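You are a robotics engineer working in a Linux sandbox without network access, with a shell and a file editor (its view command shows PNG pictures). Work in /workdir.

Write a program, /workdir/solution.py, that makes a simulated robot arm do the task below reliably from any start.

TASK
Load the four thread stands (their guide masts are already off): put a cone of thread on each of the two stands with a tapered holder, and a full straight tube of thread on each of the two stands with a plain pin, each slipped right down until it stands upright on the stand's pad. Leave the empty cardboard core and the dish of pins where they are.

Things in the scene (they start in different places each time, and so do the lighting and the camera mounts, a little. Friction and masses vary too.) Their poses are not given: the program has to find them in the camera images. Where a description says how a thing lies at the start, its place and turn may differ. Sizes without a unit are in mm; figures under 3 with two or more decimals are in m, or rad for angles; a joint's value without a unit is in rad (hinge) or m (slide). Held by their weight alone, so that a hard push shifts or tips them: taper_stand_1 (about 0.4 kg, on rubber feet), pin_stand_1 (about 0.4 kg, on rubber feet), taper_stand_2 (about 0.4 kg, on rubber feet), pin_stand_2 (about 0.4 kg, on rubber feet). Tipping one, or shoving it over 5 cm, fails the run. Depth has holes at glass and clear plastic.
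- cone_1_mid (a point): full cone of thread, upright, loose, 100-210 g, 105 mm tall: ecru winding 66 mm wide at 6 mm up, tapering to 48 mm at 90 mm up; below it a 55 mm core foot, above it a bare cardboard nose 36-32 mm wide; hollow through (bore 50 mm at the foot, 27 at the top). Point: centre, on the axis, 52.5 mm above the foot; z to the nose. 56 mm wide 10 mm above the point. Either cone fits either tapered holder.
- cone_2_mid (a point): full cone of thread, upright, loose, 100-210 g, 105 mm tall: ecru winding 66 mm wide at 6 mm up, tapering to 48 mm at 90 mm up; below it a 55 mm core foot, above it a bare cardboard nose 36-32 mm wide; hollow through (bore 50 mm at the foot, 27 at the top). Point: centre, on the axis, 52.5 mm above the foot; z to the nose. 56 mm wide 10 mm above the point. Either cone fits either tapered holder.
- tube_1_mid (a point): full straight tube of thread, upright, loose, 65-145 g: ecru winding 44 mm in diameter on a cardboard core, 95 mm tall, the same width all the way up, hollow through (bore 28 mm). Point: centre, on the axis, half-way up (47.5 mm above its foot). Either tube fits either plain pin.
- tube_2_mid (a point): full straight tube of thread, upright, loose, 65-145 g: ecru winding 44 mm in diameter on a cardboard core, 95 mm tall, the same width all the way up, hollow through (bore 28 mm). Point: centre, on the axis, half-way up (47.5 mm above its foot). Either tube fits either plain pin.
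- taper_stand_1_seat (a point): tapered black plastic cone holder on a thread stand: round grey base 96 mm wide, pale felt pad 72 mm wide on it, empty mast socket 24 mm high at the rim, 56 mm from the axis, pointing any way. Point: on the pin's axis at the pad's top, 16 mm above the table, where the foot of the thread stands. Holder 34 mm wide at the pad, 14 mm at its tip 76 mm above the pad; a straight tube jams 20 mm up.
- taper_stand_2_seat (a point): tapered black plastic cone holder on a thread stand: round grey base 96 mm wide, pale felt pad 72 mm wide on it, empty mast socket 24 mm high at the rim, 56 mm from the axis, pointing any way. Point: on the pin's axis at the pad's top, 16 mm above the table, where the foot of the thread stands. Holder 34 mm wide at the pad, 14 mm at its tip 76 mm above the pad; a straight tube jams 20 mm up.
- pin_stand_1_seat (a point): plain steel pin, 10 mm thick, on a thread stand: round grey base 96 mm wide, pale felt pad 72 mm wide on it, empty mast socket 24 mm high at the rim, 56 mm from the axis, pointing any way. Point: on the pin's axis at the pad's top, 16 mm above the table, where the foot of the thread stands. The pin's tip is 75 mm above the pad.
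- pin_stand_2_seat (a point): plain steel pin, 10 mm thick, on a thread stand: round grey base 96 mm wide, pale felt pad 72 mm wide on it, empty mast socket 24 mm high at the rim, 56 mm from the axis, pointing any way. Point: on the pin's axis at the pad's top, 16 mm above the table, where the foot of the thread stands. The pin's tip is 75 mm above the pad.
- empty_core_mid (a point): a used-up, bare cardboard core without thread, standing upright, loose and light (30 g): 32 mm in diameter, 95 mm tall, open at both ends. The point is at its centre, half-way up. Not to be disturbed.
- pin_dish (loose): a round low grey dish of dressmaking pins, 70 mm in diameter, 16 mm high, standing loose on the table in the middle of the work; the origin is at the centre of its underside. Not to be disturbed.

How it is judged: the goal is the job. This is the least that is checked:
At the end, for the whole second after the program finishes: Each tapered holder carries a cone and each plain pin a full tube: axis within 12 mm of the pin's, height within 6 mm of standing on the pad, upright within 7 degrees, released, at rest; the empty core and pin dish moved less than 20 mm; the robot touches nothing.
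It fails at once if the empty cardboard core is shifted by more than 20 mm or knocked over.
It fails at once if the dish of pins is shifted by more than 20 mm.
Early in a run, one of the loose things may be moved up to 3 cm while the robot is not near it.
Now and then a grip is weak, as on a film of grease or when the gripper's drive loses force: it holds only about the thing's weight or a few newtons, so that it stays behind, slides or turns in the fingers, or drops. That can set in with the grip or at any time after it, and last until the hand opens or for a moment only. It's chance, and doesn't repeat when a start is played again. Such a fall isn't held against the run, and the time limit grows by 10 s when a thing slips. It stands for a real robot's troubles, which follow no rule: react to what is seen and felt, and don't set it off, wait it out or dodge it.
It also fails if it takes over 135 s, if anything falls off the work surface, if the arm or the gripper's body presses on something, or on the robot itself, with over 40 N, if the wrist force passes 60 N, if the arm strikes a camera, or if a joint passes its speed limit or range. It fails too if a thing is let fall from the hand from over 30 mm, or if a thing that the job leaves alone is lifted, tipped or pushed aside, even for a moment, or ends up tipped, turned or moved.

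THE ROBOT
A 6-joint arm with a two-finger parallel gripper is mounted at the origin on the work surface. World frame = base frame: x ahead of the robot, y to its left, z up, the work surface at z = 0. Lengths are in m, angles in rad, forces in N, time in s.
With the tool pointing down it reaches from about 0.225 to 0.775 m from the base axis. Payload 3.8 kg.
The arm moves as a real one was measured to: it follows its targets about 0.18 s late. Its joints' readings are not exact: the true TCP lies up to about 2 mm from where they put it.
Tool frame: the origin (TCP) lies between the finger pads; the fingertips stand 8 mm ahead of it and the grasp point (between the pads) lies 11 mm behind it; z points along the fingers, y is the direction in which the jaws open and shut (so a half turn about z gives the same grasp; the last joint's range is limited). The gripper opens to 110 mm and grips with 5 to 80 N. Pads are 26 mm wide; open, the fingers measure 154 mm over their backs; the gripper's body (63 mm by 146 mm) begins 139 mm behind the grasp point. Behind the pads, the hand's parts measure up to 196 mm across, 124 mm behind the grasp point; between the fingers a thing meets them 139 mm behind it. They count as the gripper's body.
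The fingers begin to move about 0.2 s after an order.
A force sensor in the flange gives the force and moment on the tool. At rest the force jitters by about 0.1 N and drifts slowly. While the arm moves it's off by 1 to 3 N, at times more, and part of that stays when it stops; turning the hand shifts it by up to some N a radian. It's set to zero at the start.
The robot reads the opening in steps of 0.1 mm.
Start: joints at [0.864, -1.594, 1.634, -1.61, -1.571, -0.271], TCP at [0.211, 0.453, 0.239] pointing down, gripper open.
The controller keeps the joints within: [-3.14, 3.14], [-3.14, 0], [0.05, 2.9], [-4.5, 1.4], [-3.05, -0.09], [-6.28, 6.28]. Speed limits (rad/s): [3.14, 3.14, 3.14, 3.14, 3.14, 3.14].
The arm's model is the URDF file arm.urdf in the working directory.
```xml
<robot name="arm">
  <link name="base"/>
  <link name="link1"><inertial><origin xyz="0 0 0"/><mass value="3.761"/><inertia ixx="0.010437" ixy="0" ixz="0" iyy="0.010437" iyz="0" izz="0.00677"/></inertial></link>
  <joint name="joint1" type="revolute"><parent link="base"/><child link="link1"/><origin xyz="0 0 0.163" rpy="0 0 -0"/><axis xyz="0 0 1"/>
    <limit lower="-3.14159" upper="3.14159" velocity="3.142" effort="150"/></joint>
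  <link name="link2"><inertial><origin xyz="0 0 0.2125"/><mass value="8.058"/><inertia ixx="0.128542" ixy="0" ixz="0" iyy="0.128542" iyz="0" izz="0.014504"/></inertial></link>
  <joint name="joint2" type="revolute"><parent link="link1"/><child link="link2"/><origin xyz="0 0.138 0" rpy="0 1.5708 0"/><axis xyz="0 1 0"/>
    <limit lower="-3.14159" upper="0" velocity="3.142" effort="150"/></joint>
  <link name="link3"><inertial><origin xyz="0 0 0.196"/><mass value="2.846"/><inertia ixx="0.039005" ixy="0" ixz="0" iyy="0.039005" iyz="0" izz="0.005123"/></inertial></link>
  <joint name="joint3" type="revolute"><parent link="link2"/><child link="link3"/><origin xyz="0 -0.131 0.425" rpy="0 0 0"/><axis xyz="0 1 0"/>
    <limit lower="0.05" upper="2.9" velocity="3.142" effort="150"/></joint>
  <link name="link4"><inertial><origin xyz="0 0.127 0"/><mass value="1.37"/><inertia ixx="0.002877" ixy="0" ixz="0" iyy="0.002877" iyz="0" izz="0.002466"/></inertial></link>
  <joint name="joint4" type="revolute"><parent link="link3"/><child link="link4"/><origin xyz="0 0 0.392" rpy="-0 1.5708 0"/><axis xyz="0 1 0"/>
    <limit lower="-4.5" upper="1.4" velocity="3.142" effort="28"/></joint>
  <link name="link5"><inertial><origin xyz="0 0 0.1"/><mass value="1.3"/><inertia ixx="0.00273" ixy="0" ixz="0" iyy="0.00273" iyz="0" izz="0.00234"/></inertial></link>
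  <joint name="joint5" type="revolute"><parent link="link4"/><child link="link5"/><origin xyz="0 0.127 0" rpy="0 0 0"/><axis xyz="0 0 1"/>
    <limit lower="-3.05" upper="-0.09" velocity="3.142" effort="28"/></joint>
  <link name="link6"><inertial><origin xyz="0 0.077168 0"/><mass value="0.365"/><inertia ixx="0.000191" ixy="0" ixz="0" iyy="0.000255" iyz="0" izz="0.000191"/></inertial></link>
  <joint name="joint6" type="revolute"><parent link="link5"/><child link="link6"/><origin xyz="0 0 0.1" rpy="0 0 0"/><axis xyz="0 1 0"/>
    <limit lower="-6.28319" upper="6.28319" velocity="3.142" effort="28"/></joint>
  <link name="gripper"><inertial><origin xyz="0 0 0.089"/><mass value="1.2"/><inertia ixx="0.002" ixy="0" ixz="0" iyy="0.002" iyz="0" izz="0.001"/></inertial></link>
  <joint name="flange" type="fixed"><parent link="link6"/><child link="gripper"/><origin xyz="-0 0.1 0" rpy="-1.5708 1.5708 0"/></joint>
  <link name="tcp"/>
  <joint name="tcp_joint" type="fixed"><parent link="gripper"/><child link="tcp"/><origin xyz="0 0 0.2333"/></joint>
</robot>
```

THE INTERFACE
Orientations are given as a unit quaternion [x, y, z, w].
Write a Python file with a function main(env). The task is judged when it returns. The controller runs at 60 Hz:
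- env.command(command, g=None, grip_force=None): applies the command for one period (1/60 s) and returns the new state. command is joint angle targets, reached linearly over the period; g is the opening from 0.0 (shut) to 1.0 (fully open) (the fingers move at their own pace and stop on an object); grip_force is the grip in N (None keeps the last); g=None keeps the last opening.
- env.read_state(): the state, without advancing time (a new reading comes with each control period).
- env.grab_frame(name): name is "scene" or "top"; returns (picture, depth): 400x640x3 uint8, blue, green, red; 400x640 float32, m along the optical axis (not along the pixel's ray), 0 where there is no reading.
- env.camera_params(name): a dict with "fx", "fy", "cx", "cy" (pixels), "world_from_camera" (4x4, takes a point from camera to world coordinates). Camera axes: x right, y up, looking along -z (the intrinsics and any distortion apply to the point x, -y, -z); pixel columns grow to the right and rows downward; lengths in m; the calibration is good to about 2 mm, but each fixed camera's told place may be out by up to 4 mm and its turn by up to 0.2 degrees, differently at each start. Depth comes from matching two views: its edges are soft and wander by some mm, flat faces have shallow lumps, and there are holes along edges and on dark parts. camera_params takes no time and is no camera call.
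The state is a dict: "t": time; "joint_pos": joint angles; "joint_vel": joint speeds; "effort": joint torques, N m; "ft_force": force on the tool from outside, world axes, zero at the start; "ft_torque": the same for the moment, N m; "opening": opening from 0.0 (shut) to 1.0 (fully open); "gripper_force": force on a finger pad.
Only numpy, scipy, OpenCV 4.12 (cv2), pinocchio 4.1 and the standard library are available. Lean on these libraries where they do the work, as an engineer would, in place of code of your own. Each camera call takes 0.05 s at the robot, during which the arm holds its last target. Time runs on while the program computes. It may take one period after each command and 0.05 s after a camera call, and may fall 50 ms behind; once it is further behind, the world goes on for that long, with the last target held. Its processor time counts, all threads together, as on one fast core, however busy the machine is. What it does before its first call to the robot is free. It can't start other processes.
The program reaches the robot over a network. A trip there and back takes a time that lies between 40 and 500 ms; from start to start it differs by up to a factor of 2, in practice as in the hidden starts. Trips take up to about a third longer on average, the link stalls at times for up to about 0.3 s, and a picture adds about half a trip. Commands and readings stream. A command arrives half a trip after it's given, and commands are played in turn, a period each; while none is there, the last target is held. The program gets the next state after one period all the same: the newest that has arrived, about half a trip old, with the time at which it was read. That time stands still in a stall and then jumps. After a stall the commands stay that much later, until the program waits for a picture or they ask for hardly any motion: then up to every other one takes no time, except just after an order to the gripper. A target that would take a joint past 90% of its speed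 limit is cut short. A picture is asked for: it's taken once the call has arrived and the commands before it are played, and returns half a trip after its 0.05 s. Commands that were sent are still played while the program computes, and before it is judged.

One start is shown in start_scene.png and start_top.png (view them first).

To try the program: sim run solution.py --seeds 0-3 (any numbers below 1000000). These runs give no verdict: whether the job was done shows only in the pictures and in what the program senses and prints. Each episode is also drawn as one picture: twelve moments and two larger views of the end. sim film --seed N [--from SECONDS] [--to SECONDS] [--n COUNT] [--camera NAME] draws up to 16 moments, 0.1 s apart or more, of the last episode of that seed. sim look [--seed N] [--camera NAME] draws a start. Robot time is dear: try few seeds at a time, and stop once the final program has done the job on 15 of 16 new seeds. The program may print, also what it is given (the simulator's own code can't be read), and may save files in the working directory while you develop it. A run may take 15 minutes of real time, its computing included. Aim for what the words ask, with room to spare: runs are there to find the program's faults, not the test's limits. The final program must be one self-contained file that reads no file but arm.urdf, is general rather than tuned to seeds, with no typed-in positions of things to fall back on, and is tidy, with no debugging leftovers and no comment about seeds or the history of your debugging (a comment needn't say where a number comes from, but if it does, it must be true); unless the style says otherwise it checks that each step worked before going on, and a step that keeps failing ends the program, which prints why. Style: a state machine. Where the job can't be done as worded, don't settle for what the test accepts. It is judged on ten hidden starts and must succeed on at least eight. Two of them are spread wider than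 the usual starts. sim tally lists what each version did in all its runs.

View /workdir/start_scene.png

View /workdir/start_top.png

```bash
cd /workdir; ls -la; sim --help; sim run --help; nproc; cat arm.urdf | head -50
```

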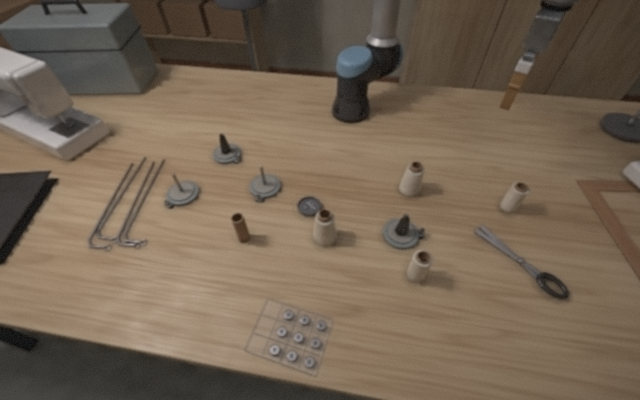

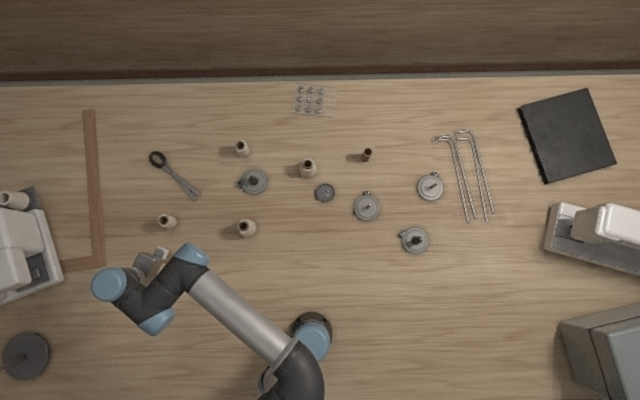

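```text
total 640
drwxr-xr-x  3 agent agent   4096 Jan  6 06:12 .
drwxr-xr-x 23 root  root    4096 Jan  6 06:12 ..
-rw-r--r--  1 agent agent   2853 Jan  1  1970 arm.urdf
drwxr-xr-x  2 agent agent   4096 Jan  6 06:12 pics
-rw-r--r--  1 agent agent 308658 Jan  1  1970 start_scene.png
-rw-r--r--  1 agent agent 324522 Jan  1  1970 start_top.png
usage: sim [-h] {run,look,film,tally} ...

positional arguments:
  {run,look,film,tally}

options:
  -h, --help            show this help message and exit
usage: sim run [-h] [--seeds SEEDS] [--film] program

positional arguments:
  program

options:
  -h, --help     show this help message and exit
  --seeds SEEDS
  --film
4
<robot name="arm">
  <link name="base"/>
  <link name="link1"><inertial><origin xyz="0 0 0"/><mass value="3.761"/><inertia ixx="0.010437" ixy="0" ixz="0" iyy="0.010437" iyz="0" izz="0.00677"/></inertial></link>
  <joint name="joint1" type="revolute"><parent link="base"/><child link="link1"/><origin xyz="0 0 0.163" rpy="0 0 -0"/><axis xyz="0 0 1"/>
    <limit lower="-3.14159" upper="3.14159" velocity="3.142" effort="150"/></joint>
  <link name="link2"><inertial><origin xyz="0 0 0.2125"/><mass value="8.058"/><inertia ixx="0.128542" ixy="0" ixz="0" iyy="0.128542" iyz="0" izz="0.014504"/></inertial></link>
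  <joint name="joint2" type="revolute"><parent link="link1"/><child link="link2"/><origin xyz="0 0.138 0" rpy="0 1.5708 0"/><axis xyz="0 1 0"/>
    <limit lower="-3.14159" upper="0" velocity="3.142" effort="150"/></joint>
  <link name="link3"><inertial><origin xyz="0 0 0.196"/><mass value="2.846"/><inertia ixx="0.039005" ixy="0" ixz="0" iyy="0.039005" iyz="0" izz="0.005123"/></inertial></link>
  <joint name="joint3" type="revolute"><parent link="link2"/><child link="link3"/><origin xyz="0 -0.131 0.425" rpy="0 0 0"/><axis xyz="0 1 0"/>
    <limit lower="0.05" upper="2.9" velocity="3.142" effort="150"/></joint>
  <link name="link4"><inertial><origin xyz="0 0.127 0"/><mass value="1.37"/><inertia ixx="0.002877" ixy="0" ixz="0" iyy="0.002877" iyz="0" izz="0.002466"/></inertial></link>
  <joint name="joint4" type="revolute"><parent link="link3"/><child link="link4"/><origin xyz="0 0 0.392" rpy="-0 1.5708 0"/><axis xyz="0 1 0"/>
    <limit lower="-4.5" upper="1.4" velocity="3.142" effort="28"/></joint>
  <link name="link5"><inertial><origin xyz="0 0 0.1"/><mass value="1.3"/><inertia ixx="0.00273" ixy="0" ixz="0" iyy="0.00273" iyz="0" izz="0.00234"/></inertial></link>
  <joint name="joint5" type="revolute"><parent link="link4"/><child link="link5"/><origin xyz="0 0.127 0" rpy="0 0 0"/><axis xyz="0 0 1"/>
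    <limit lower="-3.05" upper="-0.09" velocity="3.142" effort="28"/></joint>
  <link name="link6"><inertial><origin xyz="0 0.077168 0"/><mass value="0.365"/><inertia ixx="0.000191" ixy="0" ixz="0" iyy="0.000255" iyz="0" izz="0.000191"/></inertial></link>
  <joint name="joint6" type="revolute"><parent link="link5"/><child link="link6"/><origin xyz="0 0 0.1" rpy="0 0 0"/><axis xyz="0 1 0"/>
    <limit lower="-6.28319" upper="6.28319" velocity="3.142" effort="28"/></joint>
  <link name="gripper"><inertial><origin xyz="0 0 0.089"/><mass value="1.2"/><inertia ixx="0.002" ixy="0" ixz="0" iyy="0.002" iyz="0" izz="0.001"/></inertial></link>
  <joint name="flange" type="fixed"><parent link="link6"/><child link="gripper"/><origin xyz="-0 0.1 0" rpy="-1.5708 1.5708 0"/></joint>
  <link name="tcp"/>
  <joint name="tcp_joint" type="fixed"><parent link="gripper"/><child link="tcp"/><origin xyz="0 0 0.2333"/></joint>
</robot>
```

```bash
cd /workdir; mkdir -p data; cat > cap.py <<'E'
import numpy as np, pickle, time, os
def main(env):
    s=env.read_state(); print(s)
    out={'s':s}
    for n in ('top','scene'):
        out[n]=[]
        out[n+'_p']=env.camera_params(n)
        for i in range(4):
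            out[n].append(env.grab_frame(n)); print(n,env.read_state()['t'])
    print(out['top_p'],out['scene_p'])
    k=len(os.listdir('/workdir/data'))
    pickle.dump(out,open('/workdir/data/c%d_%d.pkl'%(k,int(abs(out['top_p']['fx'])*1000+time.time())%1000),'wb'))
E
time sim run cap.py --seeds 0-2; ls data pics; sim look --help; sim tally
```

```text
seed 0: ran (2.52 s)
  peaks (forces smoothed over 0.04 s; joint_speed as a share of its limit): {'wrist_N': 0.03, 'joint_speed': 0.0}
  printed:
    {'t': 0.0, 'joint_pos': array([ 0.8637  , -1.594308,  1.633812, -1.610304, -1.5708  , -0.271308]), 'joint_vel': array([ 0.00132516, -0.00088935, -0.00302149, -0.00129251, -0.00246743,
           -0.00019798]), 'effort': array([ 2.05774560e-02, -2.34624156e+01, -2.45722597e+01, -2.85053853e+00,
           -4.13968793e-03,  1.01346564e-02]), 'ft_force': array([0., 0., 0.]), 'ft_torque': array([-6.43646531e-05, -9.05631232e-04,  5.47825751e-04]), 'gripper_force': 0.0, 'opening': 0.9998552036199096}
    top 0.125
    top 0.2667
    top 0.4417
    top 0.5917
    scene 0.7167
    scene 0.8917
    scene 1.0333
    scene 1.1917
    {'fx': 445.17193101748546, 'fy': 445.17193101748546, 'cx': 316.91108875800495, 'cy': 194.80478052266244, 'world_from_camera': array([[-5.89510365e-03,  9.88207672e-01, -1.53006028e-01,
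             2.57957250e-01],
           [-9.99982247e-01, -5.69284389e-03,  1.75997632e-03,
            -2.04386099e-02],
           [ 8.68182670e-04,  1.53013687e-01,  9.88223688e-01,
             1.64948897e+00],
           [ 0.00000000e+00,  0.00000000e+00,  0.00000000e+00,
             1.00000000e+00]])} {'fx': 314.89442186123335, 'fy': 314.89442186123335, 'cx': 322.6992930489385, 'cy': 199.5045265285765, 'world_from_camera': array([[-0.20227834, -0.75777266,  0.62037413,  1.05621341],
           [ 0.97931371, -0.15994439,  0.12394532,  0.1042371 ],
           [ 0.00530298,  0.63261235,  0.77445045,  0.75832473],
           [ 0.        ,  0.        ,  0.        ,  1.        ]])}
seed 1: ran (2.57 s)
  peaks (forces smoothed over 0.04 s; joint_speed as a share of its limit): {'wrist_N': 0.03, 'joint_speed': 0.0}
  printed:
    {'t': 0.0, 'joint_pos': array([ 0.8637  , -1.594296,  1.6338  , -1.610304, -1.5708  , -0.271296]), 'joint_vel': array([-0.00066051,  0.00051042, -0.00259798, -0.00021695,  0.00305808,
            0.00230748]), 'effort': array([ 2.60677072e-02, -2.34956151e+01, -2.45597291e+01, -2.84677865e+00,
            2.38374105e-02,  2.35842704e-02]), 'ft_force': array([0., 0., 0.]), 'ft_torque': array([0.01049678, 0.00699745, 0.0039553 ]), 'gripper_force': 0.0, 'opening': 0.9998552036199096}
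    top 0.125
    top 0.2833
    top 0.4333
    top 0.6
    scene 0.75
    scene 0.9083
    scene 1.0667
    scene 1.2333
    {'fx': 445.17193101748546, 'fy': 445.17193101748546, 'cx': 316.91108875800495, 'cy': 194.80478052266244, 'world_from_camera': array([[-2.03552332e-02,  9.87267478e-01, -1.57761184e-01,
             2.42035908e-01],
           [-9.99788986e-01, -2.05366142e-02,  4.80514928e-04,
            -1.09397070e-02],
           [-2.76548380e-03,  1.57737675e-01,  9.87477178e-01,
             1.67278870e+00],
           [ 0.00000000e+00,  0.00000000e+00,  0.00000000e+00,
             1.00000000e+00]])} {'fx': 314.89442186123335, 'fy': 314.89442186123335, 'cx': 322.6992930489385, 'cy': 199.5045265285765, 'world_from_camera': array([[-0.148925  , -0.75166437,  0.64251228,  1.05855007],
           [ 0.98883697, -0.11633979,  0.09309404,  0.07998267],
           [ 0.00477427,  0.64920392,  0.76059942,  0.72342414],
           [ 0.        ,  0.        ,  0.        ,  1.        ]])}
seed 2: ran (2.46 s)
  peaks (forces smoothed over 0.04 s; joint_speed as a share of its limit): {'wrist_N': 0.03, 'joint_speed': 0.0}
  printed:
    {'t': 0.0, 'joint_pos': array([ 0.863712, -1.594296,  1.6338  , -1.610304, -1.5708  , -0.271296]), 'joint_vel': array([-0.00101859, -0.00128237,  0.00168005,  0.00093858,  0.00166673,
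           -0.00230937]), 'effort': array([ 2.06684077e-02, -2.35179322e+01, -2.45732491e+01, -2.85104325e+00,
           -1.84239284e-03, -1.82297241e-02]), 'ft_force': array([0., 0., 0.]), 'ft_torque': array([-0.00016114,  0.00152495,  0.00114996]), 'gripper_force': 0.0, 'opening': 0.9998552036199096}
    top 0.2167
    top 0.35
    top 0.475
    top 0.6083
    scene 0.7417
    scene 0.875
    scene 0.9917
    scene 1.1333
    {'fx': 445.17193101748546, 'fy': 445.17193101748546, 'cx': 316.91108875800495, 'cy': 194.80478052266244, 'world_from_camera': array([[ 0.01236413,  0.98780633, -0.15519597,  0.2515494 ],
           [-0.99971323,  0.015395  ,  0.01834254,  0.00649126],
           [ 0.02050812,  0.15492468,  0.9877134 ,  1.67743328],
           [ 0.        ,  0.        ,  0.        ,  1.        ]])} {'fx': 314.89442186123335, 'fy': 314.89442186123335, 'cx': 322.6992930489385, 'cy': 199.5045265285765, 'world_from_camera': array([[-0.20907098, -0.75004073,  0.62747767,  1.07556399],
           [ 0.97776739, -0.14974811,  0.14678706,  0.11016959],
           [-0.01613267,  0.64421612,  0.76467335,  0.74515576],
           [ 0.        ,  0.        ,  0.        ,  1.        ]])}
3 run
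data:
c0_127.pkl
c1_128.pkl
c2_128.pkl

pics:
usage: sim look [-h] [--seed SEED] [--camera CAMERA]

options:
  -h, --help       show this help message and exit
  --seed SEED
  --camera CAMERA
version 1, cap.py: 3 runs, on seeds 0-2; peak wrist force 0 N, highest fall 0 mm, largest shift of a thing to be left alone 0 mm
The program as it stands hasn't run.

real	0m7.626s
user	0m0.031s
sys	0m0.009s
```

```bash
cd /workdir; cat > v.py <<'E'
import numpy as np, pickle, cv2, sys, glob
def cloud(d,p):
    v,u=np.mgrid[:400,:640]
    P=np.stack([(u-p['cx'])/p['fx']*d,-(v-p['cy'])/p['fy']*d,-d],-1)
    T=p['world_from_camera']; return P@T[:3,:3].T+T[:3,3]
if __name__=='__main__':
  o=pickle.load(open(sys.argv[1],'rb'))
  for n,(x0,x1,y0,y1) in (('top',(140,460,110,270)),('scene',(150,550,110,310))):
    im=np.mean([f[0] for f in o[n]],0).astype(np.uint8)
    D=np.array([f[1] for f in o[n]]); 
    print(n,'temporal std',np.median(D.std(0)[y0:y1,x0:x1]), 'img',np.std([f[0] for f in o[n]],0).mean())
    d=D[0]; W=cloud(d,o[n+'_p']); z=W[...,2]
    print(np.percentile(z[y0:y1,x0:x1],[5,25,50,75]))
    zc=cv2.applyColorMap(np.clip((z+.01)/.12*255,0,255).astype(np.uint8),cv2.COLORMAP_TURBO); zc[d==0]=0
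    s=1600/(x1-x0)
    cv2.imwrite('pics/'+n+'.png',np.vstack([cv2.resize(im[y0:y1,x0:x1],None,fx=s,fy=s,interpolation=cv2.INTER_CUBIC),cv2.resize(zc[y0:y1,x0:x1],None,fx=s,fy=s,interpolation=cv2.INTER_NEAREST)]))
E
python3 v.py data/c0*
```

View /workdir/pics/top.png

View /workdir/pics/scene.png

```text
top temporal std 0.0034125666 img 1.4800491883612568
[-0.00965765 -0.00473032 -0.00110193  0.00321787]
scene temporal std 0.0015176069 img 1.3548804516261401
[-0.00472867 -0.00271181 -0.00122287  0.00055448]
```

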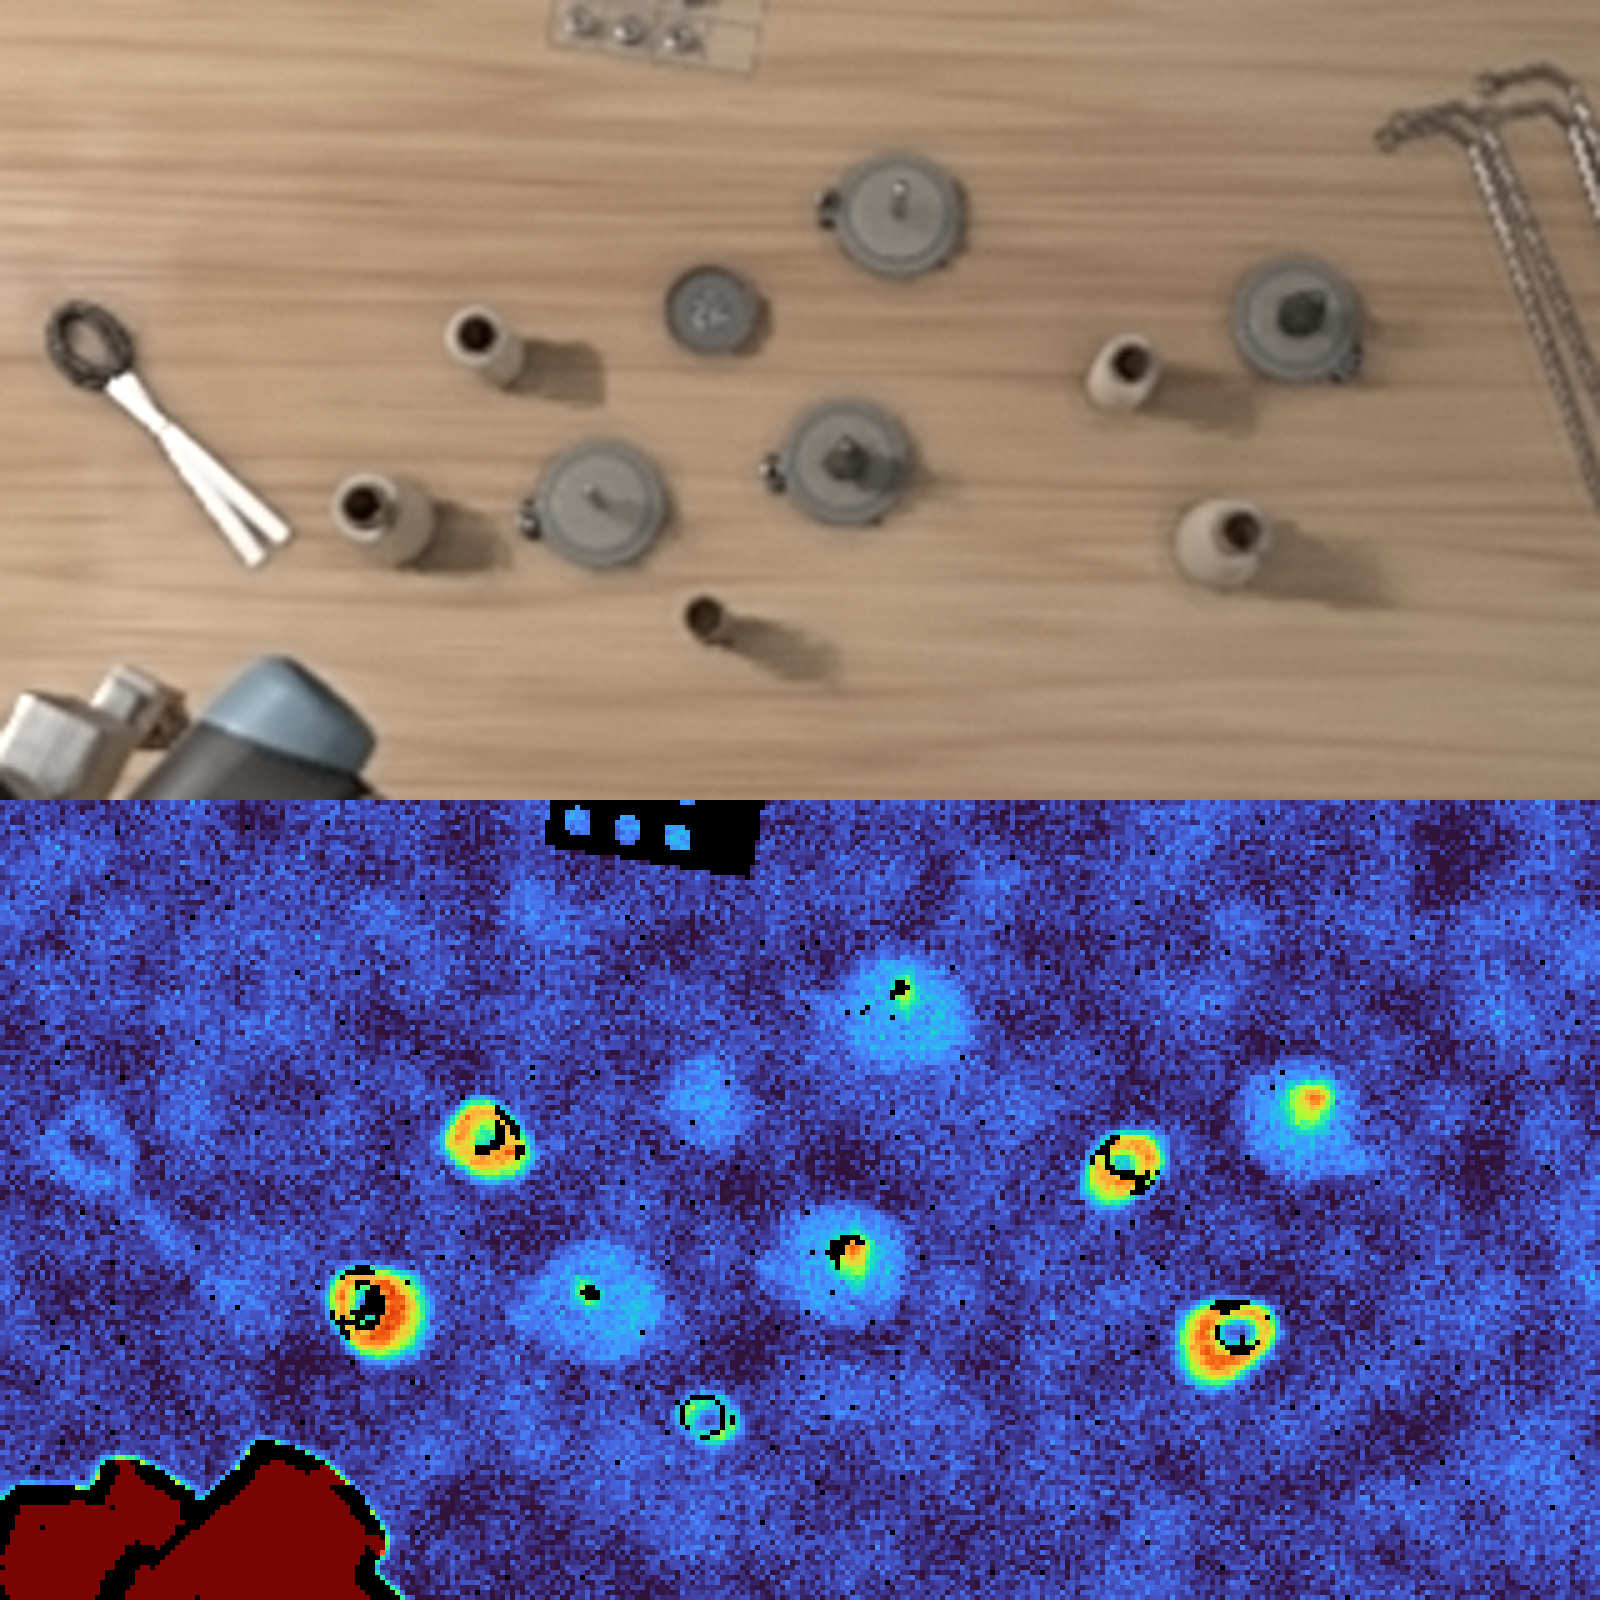

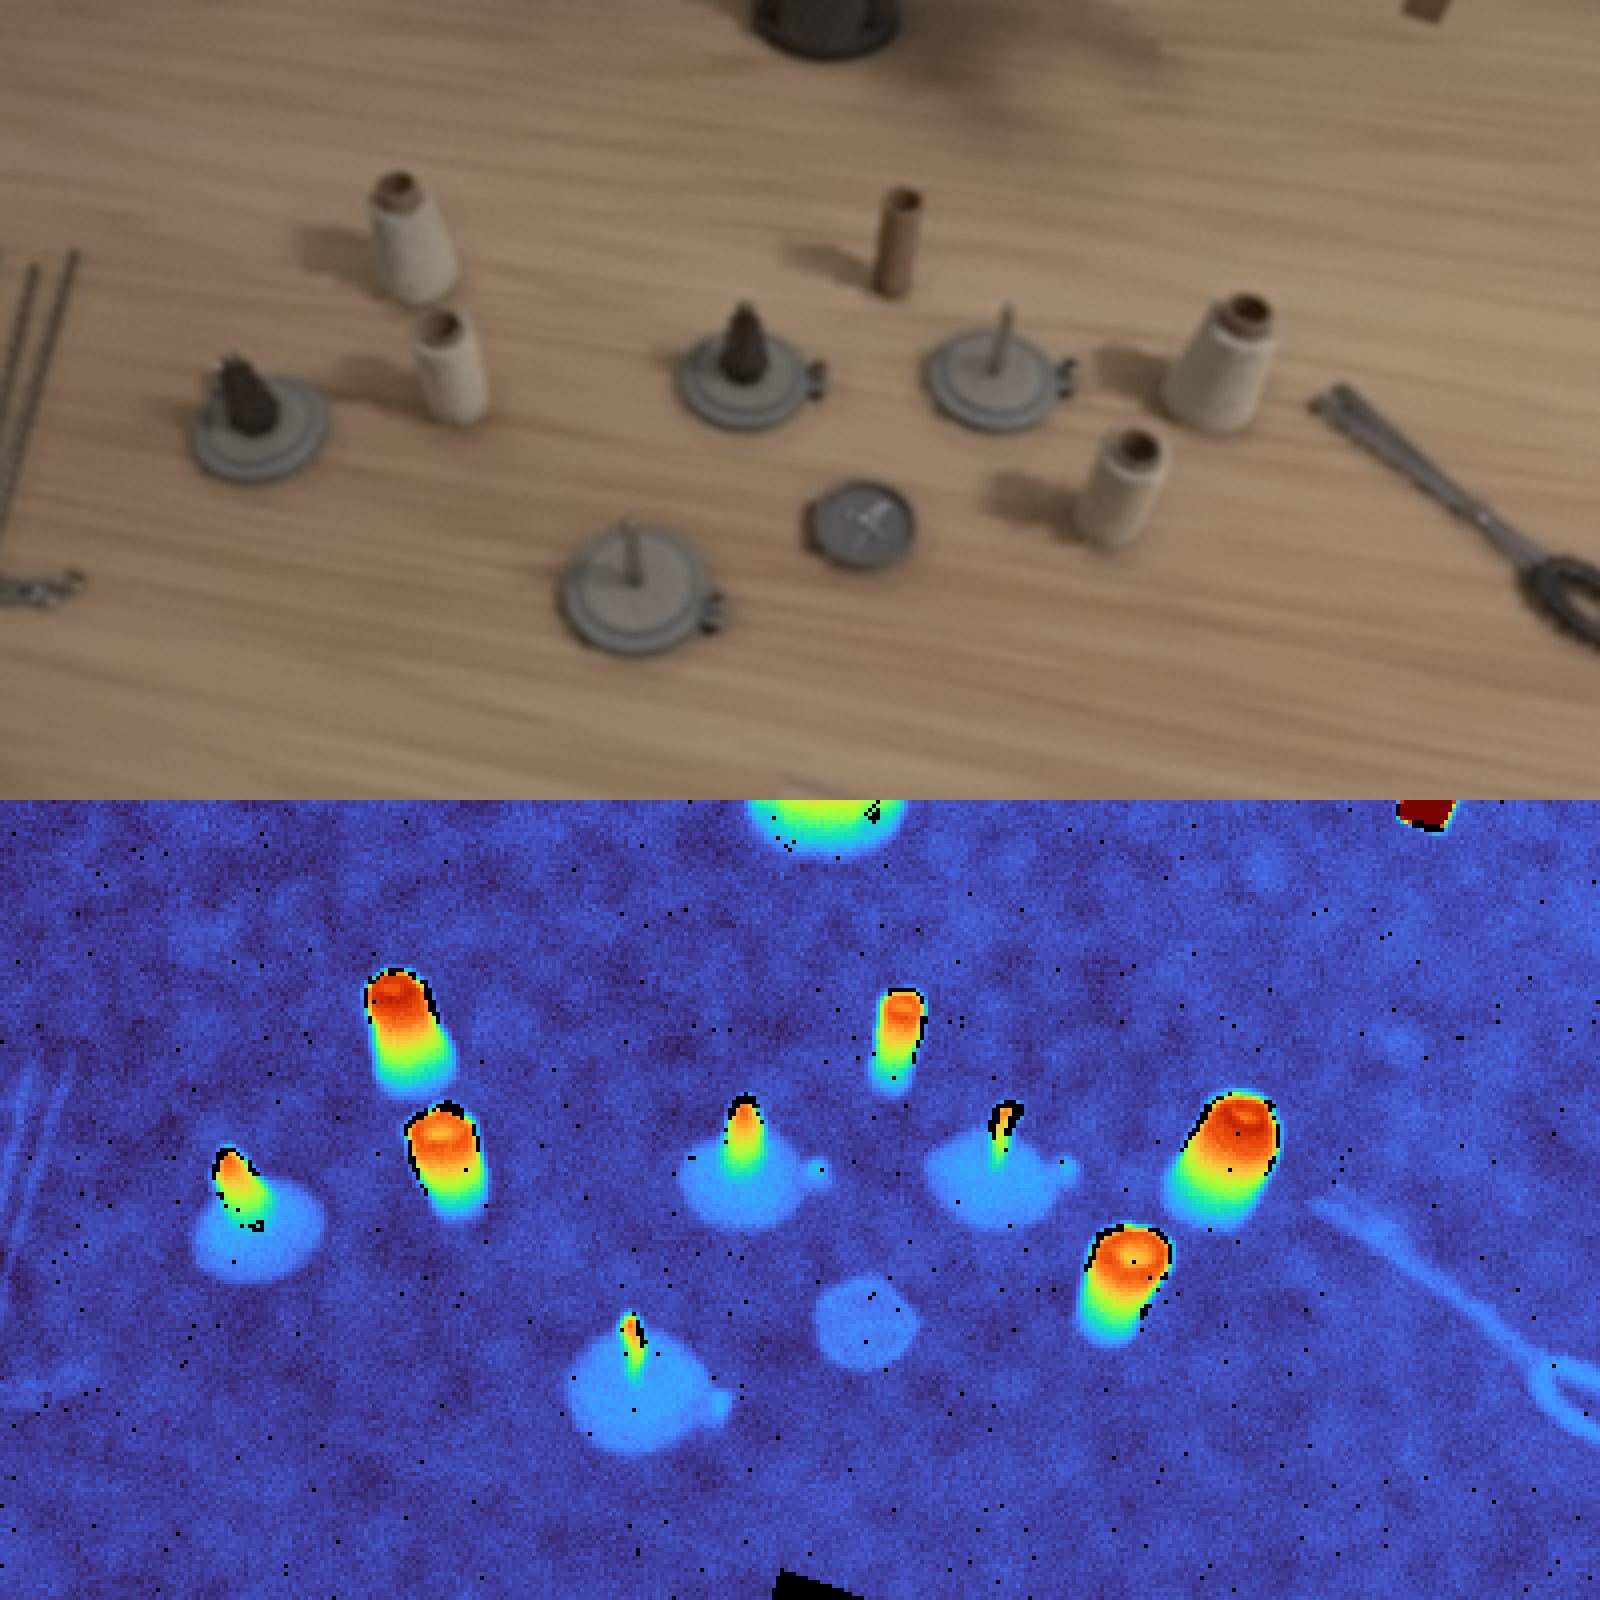

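```bash
cd /workdir; sed -i 's/; print(s)//; s/; print(n,env.read_state().*//; /print(out/d; s/range(4)/range(3)/' cap.py; sim run cap.py --seeds 3-13 | grep -c ran; cat > m.py <<'E'
import numpy as np,pickle,cv2,glob
fs=sorted(glob.glob('data/c*'),key=lambda f:int(f[6:].split('_')[0]))
O=[pickle.load(open(f,'rb')) for f in fs]
ims=[o['scene'][0][0] for o in O[1:13]]
cv2.imwrite('pics/all.png',np.vstack([np.hstack(ims[i*3:i*3+3]) for i in range(4)]))
E
python3 m.py
```

View /workdir/pics/all.png

```text
11
```

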